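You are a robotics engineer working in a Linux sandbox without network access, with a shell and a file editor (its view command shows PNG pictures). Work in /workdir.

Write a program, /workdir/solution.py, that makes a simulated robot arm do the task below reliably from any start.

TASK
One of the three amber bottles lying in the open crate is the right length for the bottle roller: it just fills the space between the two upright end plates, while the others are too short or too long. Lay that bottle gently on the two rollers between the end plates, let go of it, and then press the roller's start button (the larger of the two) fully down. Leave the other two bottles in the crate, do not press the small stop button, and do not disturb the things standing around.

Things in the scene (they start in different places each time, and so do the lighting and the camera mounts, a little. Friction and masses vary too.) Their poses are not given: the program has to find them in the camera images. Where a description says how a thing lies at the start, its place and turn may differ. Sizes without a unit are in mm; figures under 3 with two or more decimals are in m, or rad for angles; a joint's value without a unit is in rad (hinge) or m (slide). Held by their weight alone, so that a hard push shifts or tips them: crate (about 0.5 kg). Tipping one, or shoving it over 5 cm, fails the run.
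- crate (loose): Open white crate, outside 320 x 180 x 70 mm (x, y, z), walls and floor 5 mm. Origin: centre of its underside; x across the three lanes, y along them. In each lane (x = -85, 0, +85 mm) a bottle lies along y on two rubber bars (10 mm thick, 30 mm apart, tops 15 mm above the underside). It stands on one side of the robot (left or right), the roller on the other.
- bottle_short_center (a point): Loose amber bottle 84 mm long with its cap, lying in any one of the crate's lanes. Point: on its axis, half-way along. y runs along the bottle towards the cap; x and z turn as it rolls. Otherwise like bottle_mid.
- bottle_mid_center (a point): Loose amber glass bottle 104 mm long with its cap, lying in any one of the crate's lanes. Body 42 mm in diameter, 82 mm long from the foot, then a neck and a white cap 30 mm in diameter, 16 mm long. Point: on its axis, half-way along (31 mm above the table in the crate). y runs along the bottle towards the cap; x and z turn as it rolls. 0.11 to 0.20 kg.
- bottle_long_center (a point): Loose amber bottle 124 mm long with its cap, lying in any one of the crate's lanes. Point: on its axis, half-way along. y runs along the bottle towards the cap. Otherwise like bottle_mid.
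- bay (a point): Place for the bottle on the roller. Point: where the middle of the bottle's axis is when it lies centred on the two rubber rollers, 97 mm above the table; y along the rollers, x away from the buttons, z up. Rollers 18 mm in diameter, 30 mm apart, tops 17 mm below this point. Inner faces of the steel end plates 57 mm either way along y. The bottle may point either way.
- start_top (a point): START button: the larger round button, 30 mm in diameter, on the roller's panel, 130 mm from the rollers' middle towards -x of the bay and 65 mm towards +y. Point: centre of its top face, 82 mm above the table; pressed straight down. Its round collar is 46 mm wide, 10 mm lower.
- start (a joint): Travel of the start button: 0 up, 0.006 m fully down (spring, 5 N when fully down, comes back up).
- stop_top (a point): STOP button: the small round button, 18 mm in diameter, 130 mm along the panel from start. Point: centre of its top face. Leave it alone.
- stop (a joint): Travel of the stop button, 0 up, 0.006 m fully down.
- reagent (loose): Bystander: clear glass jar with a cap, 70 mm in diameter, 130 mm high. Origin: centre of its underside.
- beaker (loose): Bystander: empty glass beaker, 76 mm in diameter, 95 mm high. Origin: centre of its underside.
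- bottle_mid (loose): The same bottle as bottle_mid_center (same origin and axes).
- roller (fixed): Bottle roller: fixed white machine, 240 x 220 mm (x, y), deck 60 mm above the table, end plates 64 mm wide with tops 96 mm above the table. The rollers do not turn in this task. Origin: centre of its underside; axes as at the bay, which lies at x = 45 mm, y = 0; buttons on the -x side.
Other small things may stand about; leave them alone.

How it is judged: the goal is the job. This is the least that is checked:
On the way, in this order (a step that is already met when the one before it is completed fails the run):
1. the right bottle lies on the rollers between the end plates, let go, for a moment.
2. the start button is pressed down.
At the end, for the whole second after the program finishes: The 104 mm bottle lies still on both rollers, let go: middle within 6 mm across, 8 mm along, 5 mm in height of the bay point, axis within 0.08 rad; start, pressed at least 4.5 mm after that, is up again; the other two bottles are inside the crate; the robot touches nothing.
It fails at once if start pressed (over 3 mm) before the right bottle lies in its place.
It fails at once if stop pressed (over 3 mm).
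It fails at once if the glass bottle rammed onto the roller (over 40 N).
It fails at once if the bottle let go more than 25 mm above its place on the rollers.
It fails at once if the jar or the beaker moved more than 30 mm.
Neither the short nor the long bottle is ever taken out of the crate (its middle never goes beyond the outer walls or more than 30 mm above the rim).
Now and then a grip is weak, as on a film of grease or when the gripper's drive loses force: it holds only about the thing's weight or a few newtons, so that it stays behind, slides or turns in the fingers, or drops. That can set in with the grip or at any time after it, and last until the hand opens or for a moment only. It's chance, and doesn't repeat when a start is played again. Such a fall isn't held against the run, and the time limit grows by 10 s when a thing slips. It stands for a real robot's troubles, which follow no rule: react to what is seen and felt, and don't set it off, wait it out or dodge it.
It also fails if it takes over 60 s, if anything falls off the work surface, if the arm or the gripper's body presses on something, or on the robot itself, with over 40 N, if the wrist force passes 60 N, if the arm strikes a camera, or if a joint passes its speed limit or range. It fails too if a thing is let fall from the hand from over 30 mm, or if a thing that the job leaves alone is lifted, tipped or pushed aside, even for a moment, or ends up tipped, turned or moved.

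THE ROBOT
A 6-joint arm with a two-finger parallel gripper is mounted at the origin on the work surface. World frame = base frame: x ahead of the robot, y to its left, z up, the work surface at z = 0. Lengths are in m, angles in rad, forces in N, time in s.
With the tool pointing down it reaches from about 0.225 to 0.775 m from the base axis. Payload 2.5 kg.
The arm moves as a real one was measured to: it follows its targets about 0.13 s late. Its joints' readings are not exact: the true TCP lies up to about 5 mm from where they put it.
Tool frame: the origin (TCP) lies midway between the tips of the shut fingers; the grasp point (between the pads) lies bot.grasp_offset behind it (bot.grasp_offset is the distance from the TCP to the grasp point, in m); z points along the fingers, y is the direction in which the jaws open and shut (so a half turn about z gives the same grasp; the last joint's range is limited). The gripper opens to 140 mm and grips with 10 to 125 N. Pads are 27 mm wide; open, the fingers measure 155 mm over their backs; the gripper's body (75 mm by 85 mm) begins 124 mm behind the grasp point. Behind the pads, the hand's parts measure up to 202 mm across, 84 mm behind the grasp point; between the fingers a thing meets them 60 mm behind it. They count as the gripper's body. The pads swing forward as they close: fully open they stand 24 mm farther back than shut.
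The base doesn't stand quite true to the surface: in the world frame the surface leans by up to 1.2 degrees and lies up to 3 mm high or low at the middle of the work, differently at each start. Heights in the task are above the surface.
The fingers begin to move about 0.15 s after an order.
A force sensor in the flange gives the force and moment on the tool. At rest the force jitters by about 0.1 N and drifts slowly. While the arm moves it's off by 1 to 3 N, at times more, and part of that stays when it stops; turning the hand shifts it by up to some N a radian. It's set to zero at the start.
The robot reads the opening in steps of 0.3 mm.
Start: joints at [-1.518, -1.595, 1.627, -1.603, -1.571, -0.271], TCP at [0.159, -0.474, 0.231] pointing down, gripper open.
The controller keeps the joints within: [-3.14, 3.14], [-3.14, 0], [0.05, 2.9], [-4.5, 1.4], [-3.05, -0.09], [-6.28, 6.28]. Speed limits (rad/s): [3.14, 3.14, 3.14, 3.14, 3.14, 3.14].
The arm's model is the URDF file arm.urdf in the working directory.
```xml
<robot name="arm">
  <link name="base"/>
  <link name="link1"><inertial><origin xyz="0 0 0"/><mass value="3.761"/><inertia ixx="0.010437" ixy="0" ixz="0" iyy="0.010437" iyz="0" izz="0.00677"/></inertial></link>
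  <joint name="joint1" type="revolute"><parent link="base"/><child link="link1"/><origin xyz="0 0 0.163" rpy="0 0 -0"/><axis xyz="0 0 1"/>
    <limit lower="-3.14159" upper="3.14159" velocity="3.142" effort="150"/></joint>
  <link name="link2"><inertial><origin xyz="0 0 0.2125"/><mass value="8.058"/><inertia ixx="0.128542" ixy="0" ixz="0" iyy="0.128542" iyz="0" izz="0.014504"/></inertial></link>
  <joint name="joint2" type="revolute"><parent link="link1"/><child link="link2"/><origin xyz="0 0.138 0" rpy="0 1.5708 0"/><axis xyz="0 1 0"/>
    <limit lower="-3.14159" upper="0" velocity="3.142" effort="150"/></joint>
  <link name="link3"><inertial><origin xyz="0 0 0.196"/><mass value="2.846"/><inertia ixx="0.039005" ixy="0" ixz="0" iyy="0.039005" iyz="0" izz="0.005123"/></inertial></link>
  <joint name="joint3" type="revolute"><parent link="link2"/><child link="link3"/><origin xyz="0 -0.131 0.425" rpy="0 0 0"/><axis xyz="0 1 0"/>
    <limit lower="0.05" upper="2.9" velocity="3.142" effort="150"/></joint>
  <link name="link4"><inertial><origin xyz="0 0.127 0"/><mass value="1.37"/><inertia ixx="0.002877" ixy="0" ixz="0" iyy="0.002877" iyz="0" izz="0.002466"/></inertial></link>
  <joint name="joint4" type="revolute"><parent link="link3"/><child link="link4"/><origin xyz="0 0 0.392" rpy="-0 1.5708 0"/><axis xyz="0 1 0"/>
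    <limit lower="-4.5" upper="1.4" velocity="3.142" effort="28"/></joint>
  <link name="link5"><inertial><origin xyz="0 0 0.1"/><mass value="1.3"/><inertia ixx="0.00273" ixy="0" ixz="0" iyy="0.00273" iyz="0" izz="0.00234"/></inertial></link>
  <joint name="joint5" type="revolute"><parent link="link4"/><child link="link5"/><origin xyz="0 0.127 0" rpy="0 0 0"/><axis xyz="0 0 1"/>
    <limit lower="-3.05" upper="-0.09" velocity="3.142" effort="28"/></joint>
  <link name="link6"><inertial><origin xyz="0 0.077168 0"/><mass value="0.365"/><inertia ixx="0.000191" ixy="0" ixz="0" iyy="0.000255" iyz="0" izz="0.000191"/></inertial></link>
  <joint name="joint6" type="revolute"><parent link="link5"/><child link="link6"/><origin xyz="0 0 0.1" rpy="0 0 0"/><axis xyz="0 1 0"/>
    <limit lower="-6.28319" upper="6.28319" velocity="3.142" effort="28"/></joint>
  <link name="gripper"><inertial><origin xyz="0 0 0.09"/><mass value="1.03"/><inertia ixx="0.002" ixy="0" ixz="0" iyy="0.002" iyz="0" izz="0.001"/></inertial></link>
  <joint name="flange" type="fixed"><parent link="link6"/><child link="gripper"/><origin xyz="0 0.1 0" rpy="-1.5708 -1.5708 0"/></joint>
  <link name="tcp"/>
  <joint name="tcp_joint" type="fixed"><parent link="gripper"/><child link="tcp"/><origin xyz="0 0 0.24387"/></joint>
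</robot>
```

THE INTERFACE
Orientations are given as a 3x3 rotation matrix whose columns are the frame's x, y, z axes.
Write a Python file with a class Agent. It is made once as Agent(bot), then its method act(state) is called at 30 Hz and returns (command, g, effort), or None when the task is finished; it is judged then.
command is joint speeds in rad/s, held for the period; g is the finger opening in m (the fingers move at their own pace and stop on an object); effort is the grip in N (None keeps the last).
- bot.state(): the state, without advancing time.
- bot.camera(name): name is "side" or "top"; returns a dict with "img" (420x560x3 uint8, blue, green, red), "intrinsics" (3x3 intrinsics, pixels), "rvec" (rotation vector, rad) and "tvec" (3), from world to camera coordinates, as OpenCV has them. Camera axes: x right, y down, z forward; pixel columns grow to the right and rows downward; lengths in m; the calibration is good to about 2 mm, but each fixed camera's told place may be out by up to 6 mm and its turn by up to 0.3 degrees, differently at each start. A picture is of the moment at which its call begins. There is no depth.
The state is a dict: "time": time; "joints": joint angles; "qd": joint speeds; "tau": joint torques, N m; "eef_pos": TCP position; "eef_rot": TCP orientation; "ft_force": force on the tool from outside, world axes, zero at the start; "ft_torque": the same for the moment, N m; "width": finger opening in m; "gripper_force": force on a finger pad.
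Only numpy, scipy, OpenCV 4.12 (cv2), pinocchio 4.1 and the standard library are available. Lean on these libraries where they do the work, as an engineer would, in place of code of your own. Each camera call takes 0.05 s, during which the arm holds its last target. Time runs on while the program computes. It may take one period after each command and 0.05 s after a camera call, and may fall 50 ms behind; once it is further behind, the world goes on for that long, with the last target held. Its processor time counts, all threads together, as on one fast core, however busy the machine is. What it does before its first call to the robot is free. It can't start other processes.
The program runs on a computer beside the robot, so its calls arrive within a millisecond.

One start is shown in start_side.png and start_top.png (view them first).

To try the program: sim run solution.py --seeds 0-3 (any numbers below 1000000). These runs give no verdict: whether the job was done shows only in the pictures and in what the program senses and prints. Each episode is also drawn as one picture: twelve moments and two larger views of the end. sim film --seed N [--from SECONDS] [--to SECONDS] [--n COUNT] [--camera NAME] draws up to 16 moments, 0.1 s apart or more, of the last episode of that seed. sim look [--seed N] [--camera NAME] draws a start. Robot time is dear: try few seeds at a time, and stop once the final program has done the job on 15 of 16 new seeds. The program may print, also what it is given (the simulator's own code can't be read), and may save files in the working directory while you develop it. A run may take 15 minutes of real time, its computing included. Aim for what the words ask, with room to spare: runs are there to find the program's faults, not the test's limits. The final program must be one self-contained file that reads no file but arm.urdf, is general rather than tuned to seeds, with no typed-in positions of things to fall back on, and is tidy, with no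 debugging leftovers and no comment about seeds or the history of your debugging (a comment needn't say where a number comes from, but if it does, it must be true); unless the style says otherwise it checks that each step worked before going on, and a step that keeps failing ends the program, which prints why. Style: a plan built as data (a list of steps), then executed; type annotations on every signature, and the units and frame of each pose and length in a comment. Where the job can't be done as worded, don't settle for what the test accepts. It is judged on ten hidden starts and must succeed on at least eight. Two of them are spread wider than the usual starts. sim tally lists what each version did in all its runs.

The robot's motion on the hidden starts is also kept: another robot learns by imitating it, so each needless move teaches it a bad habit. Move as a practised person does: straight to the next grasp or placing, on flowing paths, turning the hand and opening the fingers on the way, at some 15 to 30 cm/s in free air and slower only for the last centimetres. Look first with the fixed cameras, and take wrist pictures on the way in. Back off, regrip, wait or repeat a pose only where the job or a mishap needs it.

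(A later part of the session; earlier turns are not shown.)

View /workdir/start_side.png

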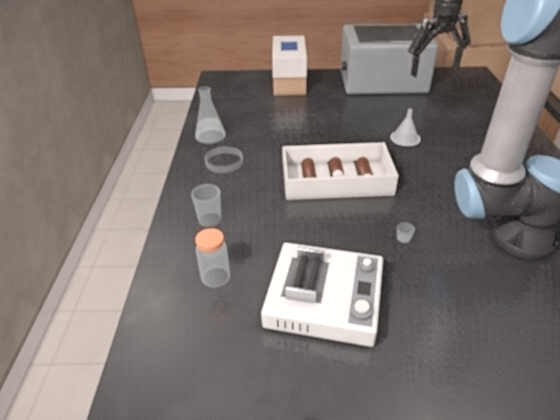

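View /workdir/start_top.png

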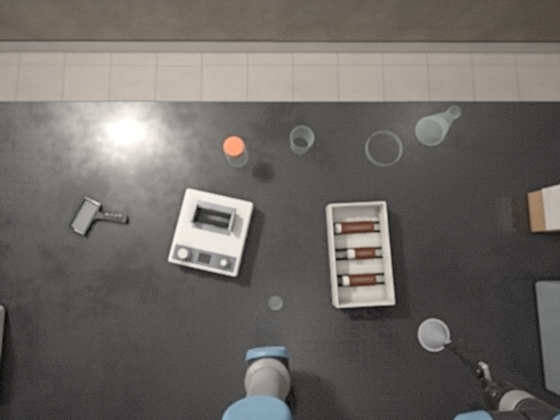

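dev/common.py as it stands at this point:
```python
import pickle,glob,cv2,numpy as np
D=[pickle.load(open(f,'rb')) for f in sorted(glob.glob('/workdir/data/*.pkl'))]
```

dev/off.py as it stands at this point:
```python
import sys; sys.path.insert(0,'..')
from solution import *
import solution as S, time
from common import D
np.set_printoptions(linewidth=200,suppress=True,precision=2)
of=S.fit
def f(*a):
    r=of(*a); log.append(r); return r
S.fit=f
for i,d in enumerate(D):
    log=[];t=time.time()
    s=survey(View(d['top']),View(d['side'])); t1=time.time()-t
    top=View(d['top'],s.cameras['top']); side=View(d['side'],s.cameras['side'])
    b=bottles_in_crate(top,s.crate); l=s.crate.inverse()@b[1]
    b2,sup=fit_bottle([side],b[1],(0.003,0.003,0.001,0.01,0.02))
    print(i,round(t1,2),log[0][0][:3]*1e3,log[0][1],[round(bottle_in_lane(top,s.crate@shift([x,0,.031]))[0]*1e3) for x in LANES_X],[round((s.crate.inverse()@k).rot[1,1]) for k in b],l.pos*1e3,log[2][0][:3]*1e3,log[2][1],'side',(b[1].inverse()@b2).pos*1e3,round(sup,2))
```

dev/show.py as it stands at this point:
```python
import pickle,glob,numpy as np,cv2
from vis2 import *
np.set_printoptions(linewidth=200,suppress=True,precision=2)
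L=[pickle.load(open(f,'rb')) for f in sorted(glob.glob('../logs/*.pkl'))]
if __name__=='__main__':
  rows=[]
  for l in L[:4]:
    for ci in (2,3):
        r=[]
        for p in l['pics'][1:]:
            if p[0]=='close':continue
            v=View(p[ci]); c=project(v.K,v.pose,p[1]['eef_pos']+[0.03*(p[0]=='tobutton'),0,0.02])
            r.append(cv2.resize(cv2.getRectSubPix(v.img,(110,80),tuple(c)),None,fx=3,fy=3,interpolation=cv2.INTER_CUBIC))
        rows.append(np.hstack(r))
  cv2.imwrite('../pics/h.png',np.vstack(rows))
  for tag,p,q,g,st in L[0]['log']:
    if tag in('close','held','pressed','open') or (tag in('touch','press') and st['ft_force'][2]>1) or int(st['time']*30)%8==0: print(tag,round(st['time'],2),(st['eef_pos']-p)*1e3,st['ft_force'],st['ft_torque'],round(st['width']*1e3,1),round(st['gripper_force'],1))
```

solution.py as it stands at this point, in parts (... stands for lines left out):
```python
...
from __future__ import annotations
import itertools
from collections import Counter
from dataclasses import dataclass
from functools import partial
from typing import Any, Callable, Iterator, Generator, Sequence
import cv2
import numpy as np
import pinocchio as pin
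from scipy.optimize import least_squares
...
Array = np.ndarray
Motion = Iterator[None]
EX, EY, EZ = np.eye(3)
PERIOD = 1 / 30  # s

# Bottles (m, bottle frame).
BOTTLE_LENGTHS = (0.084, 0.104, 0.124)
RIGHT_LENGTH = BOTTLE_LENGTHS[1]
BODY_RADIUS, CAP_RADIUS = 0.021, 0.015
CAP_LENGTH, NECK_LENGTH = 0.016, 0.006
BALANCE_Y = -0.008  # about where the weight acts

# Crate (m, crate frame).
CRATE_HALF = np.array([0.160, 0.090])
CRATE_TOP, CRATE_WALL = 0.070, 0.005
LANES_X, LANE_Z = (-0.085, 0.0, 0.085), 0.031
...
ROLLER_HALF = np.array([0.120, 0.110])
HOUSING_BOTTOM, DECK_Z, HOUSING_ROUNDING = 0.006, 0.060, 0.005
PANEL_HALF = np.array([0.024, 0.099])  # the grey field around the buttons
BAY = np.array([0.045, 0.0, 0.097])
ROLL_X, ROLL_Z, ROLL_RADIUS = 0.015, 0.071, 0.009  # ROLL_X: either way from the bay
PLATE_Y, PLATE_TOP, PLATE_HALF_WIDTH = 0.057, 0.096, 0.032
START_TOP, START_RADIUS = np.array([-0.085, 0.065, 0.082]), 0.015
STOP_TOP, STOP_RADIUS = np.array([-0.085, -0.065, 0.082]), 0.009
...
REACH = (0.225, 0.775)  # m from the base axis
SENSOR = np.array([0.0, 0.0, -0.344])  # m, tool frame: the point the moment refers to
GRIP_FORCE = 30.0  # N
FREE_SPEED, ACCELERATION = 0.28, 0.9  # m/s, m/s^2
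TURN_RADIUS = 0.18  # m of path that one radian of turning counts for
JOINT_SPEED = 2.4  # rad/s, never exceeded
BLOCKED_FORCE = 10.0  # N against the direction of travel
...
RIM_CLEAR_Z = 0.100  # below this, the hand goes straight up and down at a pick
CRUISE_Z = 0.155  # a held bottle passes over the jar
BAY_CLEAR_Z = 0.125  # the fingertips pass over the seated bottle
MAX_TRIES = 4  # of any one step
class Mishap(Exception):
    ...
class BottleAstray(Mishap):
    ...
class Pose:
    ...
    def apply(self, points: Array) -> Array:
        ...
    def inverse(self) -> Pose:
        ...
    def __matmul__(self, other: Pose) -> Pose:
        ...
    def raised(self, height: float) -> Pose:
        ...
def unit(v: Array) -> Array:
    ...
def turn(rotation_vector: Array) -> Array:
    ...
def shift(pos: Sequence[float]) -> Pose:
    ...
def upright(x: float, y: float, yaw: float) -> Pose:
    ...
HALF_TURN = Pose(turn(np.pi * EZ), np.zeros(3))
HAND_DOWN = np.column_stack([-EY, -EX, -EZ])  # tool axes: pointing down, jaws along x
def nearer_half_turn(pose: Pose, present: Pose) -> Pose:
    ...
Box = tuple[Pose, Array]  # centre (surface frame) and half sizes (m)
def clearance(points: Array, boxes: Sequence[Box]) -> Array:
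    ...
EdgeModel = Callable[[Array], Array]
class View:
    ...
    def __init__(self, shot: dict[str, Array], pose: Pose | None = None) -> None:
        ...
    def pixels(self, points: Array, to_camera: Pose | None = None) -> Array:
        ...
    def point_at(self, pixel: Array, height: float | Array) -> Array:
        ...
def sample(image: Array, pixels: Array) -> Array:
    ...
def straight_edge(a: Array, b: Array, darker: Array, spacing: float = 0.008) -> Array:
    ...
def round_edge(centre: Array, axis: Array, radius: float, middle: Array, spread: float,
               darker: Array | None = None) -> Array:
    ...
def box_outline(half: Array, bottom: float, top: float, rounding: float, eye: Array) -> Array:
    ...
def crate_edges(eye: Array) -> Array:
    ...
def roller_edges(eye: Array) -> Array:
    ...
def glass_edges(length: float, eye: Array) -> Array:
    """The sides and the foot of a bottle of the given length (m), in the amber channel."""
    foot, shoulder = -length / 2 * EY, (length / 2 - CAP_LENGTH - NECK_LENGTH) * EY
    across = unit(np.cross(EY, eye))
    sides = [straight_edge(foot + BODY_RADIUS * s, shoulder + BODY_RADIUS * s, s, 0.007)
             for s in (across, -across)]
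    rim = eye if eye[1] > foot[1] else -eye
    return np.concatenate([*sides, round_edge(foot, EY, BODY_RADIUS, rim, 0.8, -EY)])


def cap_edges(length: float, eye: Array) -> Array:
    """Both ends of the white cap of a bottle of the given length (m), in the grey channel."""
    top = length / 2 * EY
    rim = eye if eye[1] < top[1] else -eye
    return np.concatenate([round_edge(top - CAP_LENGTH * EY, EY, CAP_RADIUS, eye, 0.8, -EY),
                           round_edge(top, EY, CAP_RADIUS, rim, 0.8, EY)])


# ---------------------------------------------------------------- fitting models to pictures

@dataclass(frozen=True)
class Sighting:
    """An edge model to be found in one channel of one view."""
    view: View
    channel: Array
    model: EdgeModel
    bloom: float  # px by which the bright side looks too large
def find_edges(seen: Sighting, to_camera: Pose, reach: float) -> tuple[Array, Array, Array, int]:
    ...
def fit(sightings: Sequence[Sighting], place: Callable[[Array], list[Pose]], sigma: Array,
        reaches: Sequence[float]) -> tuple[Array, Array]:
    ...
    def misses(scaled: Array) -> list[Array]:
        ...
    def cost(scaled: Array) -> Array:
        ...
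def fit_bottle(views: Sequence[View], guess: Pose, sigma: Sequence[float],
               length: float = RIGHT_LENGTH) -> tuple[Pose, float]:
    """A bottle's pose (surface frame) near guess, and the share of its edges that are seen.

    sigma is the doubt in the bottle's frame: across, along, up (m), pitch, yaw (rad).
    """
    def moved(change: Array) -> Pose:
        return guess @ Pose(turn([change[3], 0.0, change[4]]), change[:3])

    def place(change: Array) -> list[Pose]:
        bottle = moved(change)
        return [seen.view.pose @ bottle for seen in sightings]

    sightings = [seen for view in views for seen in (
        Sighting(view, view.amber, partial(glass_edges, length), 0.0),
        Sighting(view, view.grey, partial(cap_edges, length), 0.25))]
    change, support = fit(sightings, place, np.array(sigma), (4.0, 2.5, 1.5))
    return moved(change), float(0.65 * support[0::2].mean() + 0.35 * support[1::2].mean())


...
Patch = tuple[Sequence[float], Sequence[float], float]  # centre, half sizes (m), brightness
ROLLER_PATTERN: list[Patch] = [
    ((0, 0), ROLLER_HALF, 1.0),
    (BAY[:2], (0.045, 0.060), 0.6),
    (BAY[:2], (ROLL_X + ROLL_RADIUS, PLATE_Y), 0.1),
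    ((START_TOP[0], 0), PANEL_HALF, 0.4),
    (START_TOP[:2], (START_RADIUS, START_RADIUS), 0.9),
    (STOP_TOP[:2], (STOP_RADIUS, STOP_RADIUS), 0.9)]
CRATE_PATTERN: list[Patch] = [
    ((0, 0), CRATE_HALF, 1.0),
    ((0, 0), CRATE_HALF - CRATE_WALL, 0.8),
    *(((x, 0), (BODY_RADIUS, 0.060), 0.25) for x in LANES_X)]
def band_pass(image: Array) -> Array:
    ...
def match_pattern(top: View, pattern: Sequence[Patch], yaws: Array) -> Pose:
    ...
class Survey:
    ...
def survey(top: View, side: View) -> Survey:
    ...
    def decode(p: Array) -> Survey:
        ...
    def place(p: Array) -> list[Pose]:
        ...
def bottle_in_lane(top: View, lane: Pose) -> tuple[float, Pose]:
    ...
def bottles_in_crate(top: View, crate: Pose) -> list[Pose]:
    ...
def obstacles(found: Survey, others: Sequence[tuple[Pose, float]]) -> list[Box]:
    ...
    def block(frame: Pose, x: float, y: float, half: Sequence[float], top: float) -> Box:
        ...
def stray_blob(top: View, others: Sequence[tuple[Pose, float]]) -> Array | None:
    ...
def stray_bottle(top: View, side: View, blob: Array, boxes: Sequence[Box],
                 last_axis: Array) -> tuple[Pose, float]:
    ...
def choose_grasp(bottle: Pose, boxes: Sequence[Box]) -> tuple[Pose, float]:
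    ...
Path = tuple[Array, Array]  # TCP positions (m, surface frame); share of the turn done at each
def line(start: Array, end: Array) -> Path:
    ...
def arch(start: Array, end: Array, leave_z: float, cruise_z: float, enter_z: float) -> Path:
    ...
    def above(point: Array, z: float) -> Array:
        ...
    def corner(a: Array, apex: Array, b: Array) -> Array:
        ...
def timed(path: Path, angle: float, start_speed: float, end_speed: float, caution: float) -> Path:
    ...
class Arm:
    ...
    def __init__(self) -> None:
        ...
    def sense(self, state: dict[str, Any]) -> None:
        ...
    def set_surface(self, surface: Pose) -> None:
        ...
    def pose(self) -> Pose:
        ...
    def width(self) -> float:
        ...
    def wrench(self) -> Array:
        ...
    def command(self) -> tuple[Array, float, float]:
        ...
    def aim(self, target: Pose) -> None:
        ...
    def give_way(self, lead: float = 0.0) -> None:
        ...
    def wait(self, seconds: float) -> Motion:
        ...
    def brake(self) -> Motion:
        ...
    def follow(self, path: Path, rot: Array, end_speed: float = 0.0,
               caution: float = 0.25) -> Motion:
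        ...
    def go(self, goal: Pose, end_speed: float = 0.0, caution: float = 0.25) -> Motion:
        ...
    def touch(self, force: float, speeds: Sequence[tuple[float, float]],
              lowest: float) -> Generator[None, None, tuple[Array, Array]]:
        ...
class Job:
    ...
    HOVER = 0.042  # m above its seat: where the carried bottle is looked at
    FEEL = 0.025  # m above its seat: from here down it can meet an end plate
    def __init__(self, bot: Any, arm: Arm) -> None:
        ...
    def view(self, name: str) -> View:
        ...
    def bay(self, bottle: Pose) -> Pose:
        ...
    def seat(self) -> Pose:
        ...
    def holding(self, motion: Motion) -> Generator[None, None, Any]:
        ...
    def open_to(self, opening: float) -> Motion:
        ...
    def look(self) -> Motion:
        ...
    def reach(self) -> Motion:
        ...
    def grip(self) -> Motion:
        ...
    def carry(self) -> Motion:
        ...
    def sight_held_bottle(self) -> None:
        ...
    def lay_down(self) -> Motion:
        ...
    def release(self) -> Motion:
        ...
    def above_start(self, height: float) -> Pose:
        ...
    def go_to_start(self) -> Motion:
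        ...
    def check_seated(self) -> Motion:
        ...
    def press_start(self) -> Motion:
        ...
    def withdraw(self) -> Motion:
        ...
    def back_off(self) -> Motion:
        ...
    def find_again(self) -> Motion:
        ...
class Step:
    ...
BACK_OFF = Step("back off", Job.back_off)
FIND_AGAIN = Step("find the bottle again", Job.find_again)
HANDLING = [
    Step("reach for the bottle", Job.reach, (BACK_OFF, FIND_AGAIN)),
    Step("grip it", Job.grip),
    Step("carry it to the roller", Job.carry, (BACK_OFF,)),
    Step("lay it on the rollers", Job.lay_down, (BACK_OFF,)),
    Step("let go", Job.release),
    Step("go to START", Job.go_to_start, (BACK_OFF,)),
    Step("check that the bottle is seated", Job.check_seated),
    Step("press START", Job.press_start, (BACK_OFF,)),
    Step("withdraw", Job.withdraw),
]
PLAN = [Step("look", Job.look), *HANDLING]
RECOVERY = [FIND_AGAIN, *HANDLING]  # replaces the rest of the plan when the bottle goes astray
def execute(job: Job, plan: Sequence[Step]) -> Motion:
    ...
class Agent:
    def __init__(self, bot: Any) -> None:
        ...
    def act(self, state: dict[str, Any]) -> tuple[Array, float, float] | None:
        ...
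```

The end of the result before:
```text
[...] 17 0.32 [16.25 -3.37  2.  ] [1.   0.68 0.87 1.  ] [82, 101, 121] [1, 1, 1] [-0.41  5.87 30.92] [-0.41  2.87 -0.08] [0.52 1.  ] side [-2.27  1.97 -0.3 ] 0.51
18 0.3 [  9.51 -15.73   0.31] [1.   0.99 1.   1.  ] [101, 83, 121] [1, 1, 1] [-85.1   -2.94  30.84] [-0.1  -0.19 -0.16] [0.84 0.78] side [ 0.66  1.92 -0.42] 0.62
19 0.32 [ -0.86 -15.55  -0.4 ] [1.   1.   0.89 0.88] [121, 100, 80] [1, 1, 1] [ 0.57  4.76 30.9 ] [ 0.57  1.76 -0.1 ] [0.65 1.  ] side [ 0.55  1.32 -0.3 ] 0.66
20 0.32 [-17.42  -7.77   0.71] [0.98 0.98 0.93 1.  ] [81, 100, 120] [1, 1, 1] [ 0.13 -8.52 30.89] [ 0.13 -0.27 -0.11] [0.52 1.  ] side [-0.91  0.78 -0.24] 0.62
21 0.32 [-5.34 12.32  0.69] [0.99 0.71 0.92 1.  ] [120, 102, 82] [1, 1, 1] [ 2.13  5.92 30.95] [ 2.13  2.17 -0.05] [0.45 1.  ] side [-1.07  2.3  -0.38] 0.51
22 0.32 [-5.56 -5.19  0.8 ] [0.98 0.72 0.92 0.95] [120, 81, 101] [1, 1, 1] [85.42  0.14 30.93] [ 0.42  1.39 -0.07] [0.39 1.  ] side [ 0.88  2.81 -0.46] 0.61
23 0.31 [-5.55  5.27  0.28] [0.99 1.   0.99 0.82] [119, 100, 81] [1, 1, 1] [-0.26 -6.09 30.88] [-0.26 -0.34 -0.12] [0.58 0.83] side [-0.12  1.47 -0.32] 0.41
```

```bash
cd /workdir/dev; cat > ov.py <<'E'
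import sys; sys.path.insert(0,'..')
from solution import *
from common import D
np.set_printoptions(linewidth=200,suppress=True,precision=2)
def draw(img,view,items,c,size=(120,120),k=6):
    x0,y0=int(c[0]-size[0]/2),int(c[1]-size[1]/2)
    im=cv2.resize(img[y0:y0+size[1],x0:x0+size[0]],None,fx=k,fy=k,interpolation=cv2.INTER_CUBIC)
    for ch,model,pose,bl in items:
        tc=view.pose@pose; E=model(tc.inverse().pos)
        for p in view.pixels(E[:,0],tc): cv2.circle(im,tuple(((p-[x0,y0]+.5)*k).astype(int)),2,(0,255,0),-1)
        for p in find_edges(Sighting(view,ch,model,0),tc,2.5)[1]: cv2.circle(im,tuple(((p-[x0,y0]+.5)*k).astype(int)),1,(0,0,255),-1)
    return im
if __name__=='__main__':
  ims=[]; R={0:[],1:[]}
  for i,d in enumerate(D):
    s=survey(View(d['top']),View(d['side']))
    V=[View(d[n],s.cameras[n]) for n in('top','side')]
    b=bottles_in_crate(V[0],s.crate)
    for j,v in enumerate(V):
      for p,L in zip(b,BOTTLE_LENGTHS):
        row=[]
        for ch,m in((v.amber,lambda e:glass_edges(L,e)[:-9]),(v.amber,lambda e:glass_edges(L,e)[-9:]),(v.grey,lambda e:cap_edges(L,e)[:9]),(v.grey,lambda e:cap_edges(L,e)[9:])):
            P,q,n,_=find_edges(Sighting(v,ch,m,0),v.pose@p,2.5); row.append(np.mean(np.sum((q-v.pixels(P,v.pose@p))*n,1)) if len(P) else np.nan)
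        R[j].append(row)
    if i in(4,8):
      ims.append(np.hstack([draw(d[n]['img'],v,[(v.grey,crate_edges,s.crate,0)]+[x for p,L in zip(b,BOTTLE_LENGTHS) for x in((v.amber,partial(glass_edges,L),p,0),(v.grey,partial(cap_edges,L),p,0))],v.pixels(s.crate.pos+.04*EZ),(w,120),7) for n,v,w in zip(('top','side'),V,(90,170))]))
  for j in R: print(np.nanmean(R[j],0),np.nanstd(R[j],0))
  cv2.imwrite('../pics/ov.png',np.vstack(ims))
E
python3 ov.py
```

View /workdir/pics/ov.png

```text
[-0.88 -0.93  0.65  0.24] [0.15 0.31 0.28 0.25]
[-0.71 -1.65  0.07 -0.31] [0.49 0.29 0.46 1.53]
```

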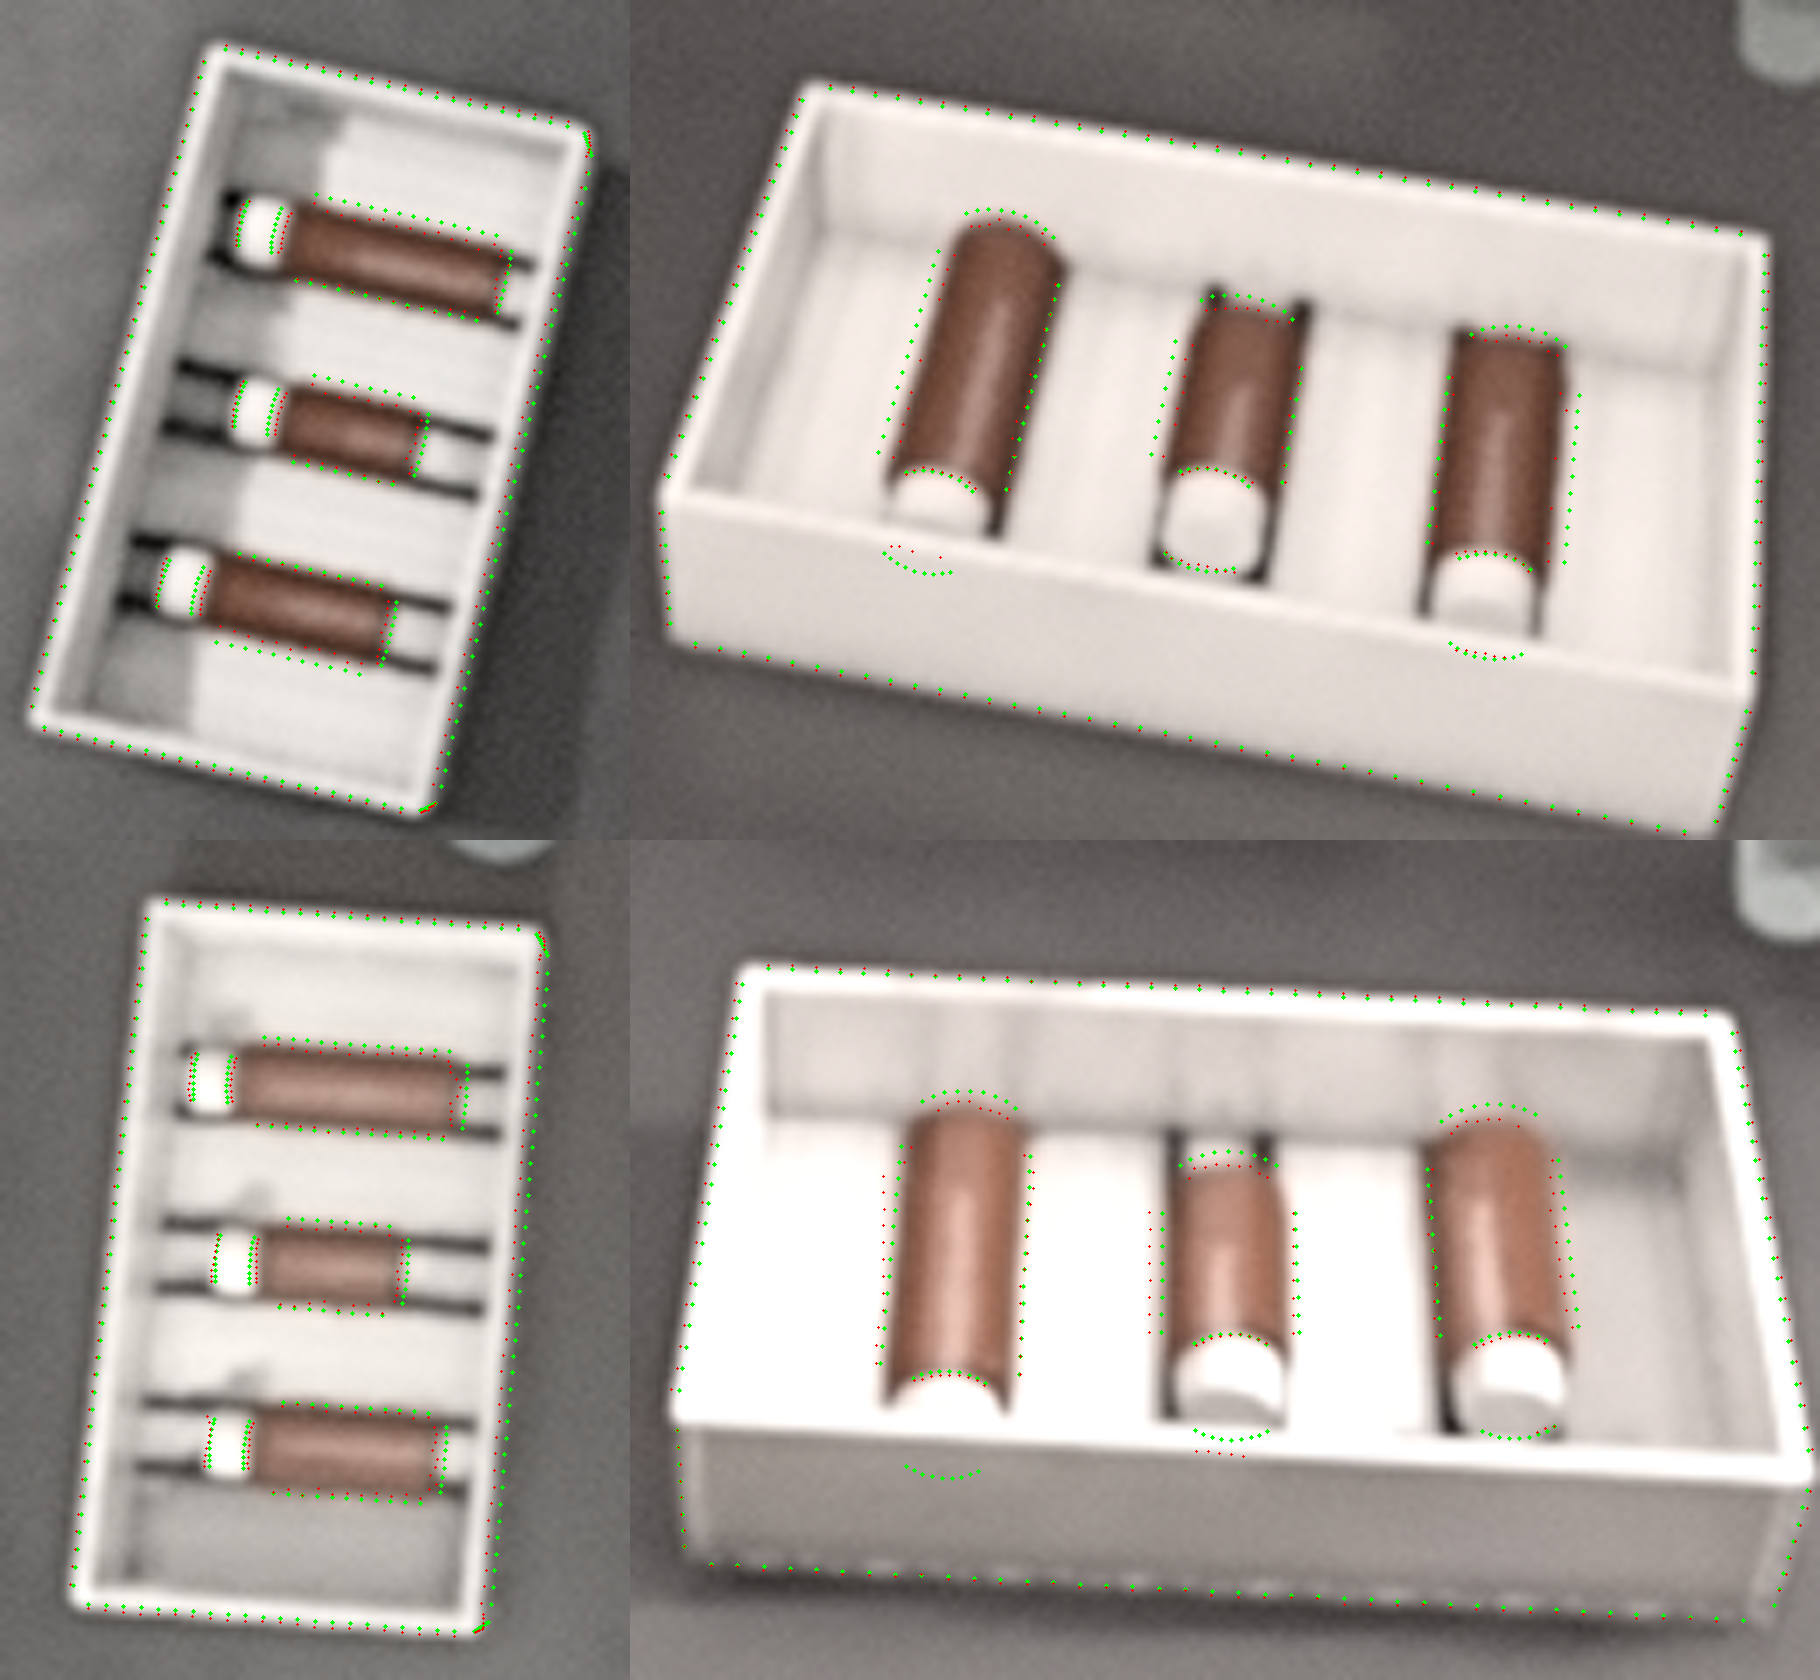

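```bash
cd /workdir; python3 - <<'E'
s=open('solution.py').read()
s=s.replace("partial(glass_edges, length), 0.0)","partial(glass_edges, length), -0.8)").replace("partial(cap_edges, length), 0.25)","partial(cap_edges, length), 0.4)")
s=s.replace("round_edge(foot, EY, BODY_RADIUS, rim","round_edge(foot, EY, FOOT_RADIUS, rim")
s=s.replace("BODY_RADIUS, CAP_RADIUS = 0.021, 0.015","BODY_RADIUS, CAP_RADIUS = 0.021, 0.015\nFOOT_RADIUS = 0.019  # inside the foot's rounded edge")
s=s.replace("bright side looks too large","bright side looks too large (negative: too small)")
open('solution.py','w').write(s)
E
cd dev; python3 off.py | cut -c60-; python3 ov.py; cat > held.py <<'E'
from ov import *
import pickle,glob
L=[pickle.load(open(f,'rb')) for f in sorted(glob.glob('../logs/*.pkl'))][:4]
rows=[]
for l in L:
    _,_,t,sd=l['pics'][0]; s=survey(View(t),View(sd)); b=bottles_in_crate(View(t,s.cameras['top']),s.crate)[1]; bay=s.roller@shift(BAY); row=[]
    for tag,st,t,sd in l['pics'][1:]:
        hand=s.surface.inverse()@Pose(st['eef_rot'],st['eef_pos']); side=View(sd,s.cameras['side']); top=View(t,s.cameras['top'])
        if tag=='close': held=hand.inverse()@b
        if tag in('lift','carry','held'):
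            e=hand@held; p,sup=fit_bottle([side],e,(0.003,0.002,0.003,0.01,0.01)); p2,_=fit_bottle([side],e,(0.003,0.001,0.008,0.15,0.01))
            print(tag,(e.inverse()@p).pos*1e3,round(sup,2),'slipfit',(e.inverse()@p2).pos*1e3,(e.inverse()@p2).rot[2,1].round(3),'rel bay',(bay.inverse()@e).pos*1e3)
        elif tag=='tobutton':
            for v in([top],[side]):
                p,sup=fit_bottle(v,bay,(0.005, 0.004, 0.002, 0.08, 0.08)); e=bay.inverse()@p; print('  seated',e.pos*1e3,e.rot[:,1],round(sup,2))
        else: continue
        row.append(draw(sd['img'],side,[(side.amber,partial(glass_edges,.104),p,0),(side.grey,partial(cap_edges,.104),p,0)],side.pixels(p.pos),(60,60),7))
    rows.append(np.hstack(row))
cv2.imwrite('../pics/ov.png',np.vstack(rows))
E
python3 held.py
```

View /workdir/pics/ov.png

```text
100] [1, 1, 1] [83.95 -5.78 30.94] [-1.05  1.72 -0.06] [0.97 1.  ] side [-0.84  1.77 -0.32] 0.88
121] [1, 1, 1] [-0.81 -3.75 30.94] [-0.81  0.   -0.06] [1. 1.] side [ 2.17  1.25 -0.25] 0.76
, 101] [1, 1, 1] [83.63  3.81 30.94] [-1.37  0.06 -0.06] [0.94 1.  ] side [ 1.01  1.79 -0.37] 0.78
 81] [1, 1, 1] [-85.27   2.13  31.01] [-0.27 -1.12  0.01] [0.94 1.  ] side [ 0.27  1.94 -0.41] 0.68
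120] [1, 1, 1] [-85.09   0.89  30.9 ] [-0.09  2.64 -0.1 ] [0.97 1.  ] side [ 0.91  0.24 -0.17] 0.73
102] [1, 1, 1] [83.68 -9.13 30.95] [-1.32  1.12 -0.05] [1. 1.] side [ 0.03  3.63 -0.21] 0.86
1, 101] [1, 1, 1] [83.98  2.56 30.99] [-1.02 -0.44 -0.01] [1. 1.] side [ 1.22  1.98 -0.25] 0.76
121] [1, 1, 1] [-85.38  -7.3   31.02] [-0.38  1.7   0.02] [1. 1.] side [ 0.85  3.07 -0.25] 0.8
121] [1, 1, 1] [-85.46 -11.03  30.98] [-0.46  1.47 -0.02] [0.94 1.  ] side [ 1.22  2.31 -0.26] 0.8
122] [1, 1, 1] [-85.43  -0.59  30.93] [-0.43 -0.84 -0.07] [0.97 1.  ] side [ 0.76  1.15 -0.23] 0.76
] [1, 1, 1] [84.23 -8.62 30.9 ] [-0.77  0.38 -0.1 ] [0.94 1.  ] side [-0.33  2.2  -0.24] 0.6
81, 121] [1, 1, 1] [-85.24 -10.34  31.  ] [-0.24  0.41 -0.  ] [1. 1.] side [ 1.88  0.79 -0.13] 0.72
, 81] [1, 1, 1] [-0.86 -9.21 30.98] [-0.86  1.29 -0.02] [1. 1.] side [-0.14  2.74 -0.17] 0.9
 122] [1, 1, 1] [-0.3   5.69 30.95] [-0.3  -0.81 -0.05] [1. 1.] side [ 0.06  1.68 -0.34] 0.68
100, 80] [1, 1, 1] [ 0.12 -2.15 30.96] [ 0.12  0.1  -0.04] [1. 1.] side [ 1.27  1.39 -0.2 ] 0.82
 122] [1, 1, 1] [-85.57   3.36  31.  ] [-0.57  1.61  0.  ] [0.87 1.  ] side [ 0.89  1.8  -0.15] 0.76
20, 101] [1, 1, 1] [83.37 -1.94 30.95] [-1.63  0.56 -0.05] [1. 1.] side [ 0.94  0.84 -0.04] 0.68
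 121] [1, 1, 1] [-1.07  5.41 30.93] [-1.07  2.41 -0.07] [0.94 1.  ] side [ 0.77  1.39 -0.17] 0.74
83, 121] [1, 1, 1] [-85.3   -3.33  31.  ] [-0.3  -0.58 -0.  ] [1.   0.78] side [ 0.17  1.72 -0.24] 0.78
100, 80] [1, 1, 1] [-0.47  3.89 31.03] [-0.47  0.89  0.03] [1. 1.] side [ 0.94  1.06 -0.08] 0.68
00, 120] [1, 1, 1] [-1.63 -8.6  30.9 ] [-1.63 -0.35 -0.1 ] [1. 1.] side [ 0.83  0.67 -0.09] 0.78
, 82] [1, 1, 1] [ 0.23  5.52 30.95] [ 0.23  1.77 -0.05] [0.94 1.  ] side [-0.87  2.08 -0.21] 0.74
 101] [1, 1, 1] [85.26  0.41 30.92] [ 0.26  1.66 -0.08] [0.94 1.  ] side [-0.35  2.11 -0.25] 0.84
, 81] [1, 1, 1] [-0.82 -6.32 30.98] [-0.82 -0.57 -0.02] [0.87 0.83] side [ 1.07  1.87 -0.33] 0.74
[-0.87 -0.97  0.49  0.4 ] [0.14 0.23 0.22 0.29]
[-0.72 -1.23 -0.1  -0.35] [0.52 0.35 0.49 1.63]
lift [ 3.57  0.44 -1.02] 0.76 slipfit [ 3.2   0.03 -1.45] -0.003 rel bay [ 149.35 -294.24   48.52]
carry [ 2.79  0.95 -1.5 ] 0.94 slipfit [ 2.79  0.08 -2.11] -0.013 rel bay [-1.84 -1.24 43.63]
held [ 2.59  0.62 -0.42] 0.7 slipfit [ 2.55  0.03 -0.79] -0.028 rel bay [-1.63 -1.28  0.67]
  seated [-1.29 -2.8  -0.33] [-0.02  1.    0.09] 0.98
  seated [ 0.06 -0.57  0.14] [ 0.01  1.   -0.02] 0.8
lift [6.82 0.3  0.15] 0.84 slipfit [ 6.63 -0.11  0.43] -0.035 rel bay [-227.77  374.46   48.61]
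carry [ 7.34  1.17 -0.8 ] 0.75 slipfit [ 7.12  0.17 -0.7 ] -0.037 rel bay [-0.32  3.52 44.7 ]
held [ 7.32  0.94 -0.31] 0.71 slipfit [6.9  0.16 0.31] -0.045 rel bay [-0.17  3.47  2.73]
  seated [-1.45  2.4  -0.17] [-0.01  1.   -0.06] 1.0
  seated [-0.06  2.05 -0.87] [ 0.02  1.   -0.02] 0.96
lift [ 2.05 -0.59  1.09] 0.75 slipfit [ 2.53 -0.11  1.34] -0.02 rel bay [  29.26 -415.38   48.52]
carry [-0.06  0.59  0.73] 0.98 slipfit [-0.04 -0.    0.86] -0.041 rel bay [-1.25 -1.8  43.14]
held [-0.66  0.46  0.46] 0.78 slipfit [-0.74  0.05  1.1 ] -0.037 rel bay [-0.36 -1.87 -1.14]
  seated [-2.16 -3.49 -0.43] [-0.03  1.    0.09] 0.96
  seated [-0.03 -0.98  0.6 ] [-0.    1.   -0.04] 0.8
lift [ 2.61  1.31 -2.33] 0.59 slipfit [ 3.08  0.16 -3.94] 0.008 rel bay [ 63.39 266.29  48.53]
carry [ 3.88  0.45 -1.37] 0.87 slipfit [ 3.86 -0.04 -1.33] -0.028 rel bay [-1.06  2.17 44.41]
held [ 3.15  0.25 -0.72] 0.84 slipfit [ 3.66 -0.06  0.15] -0.042 rel bay [-0.88  2.08  1.7 ]
  seated [-1.28  0.35 -0.07] [ 0.01  1.   -0.08] 1.0
  seated [ 0.64  0.82 -0.29] [-0.01  1.   -0.04] 0.92
```

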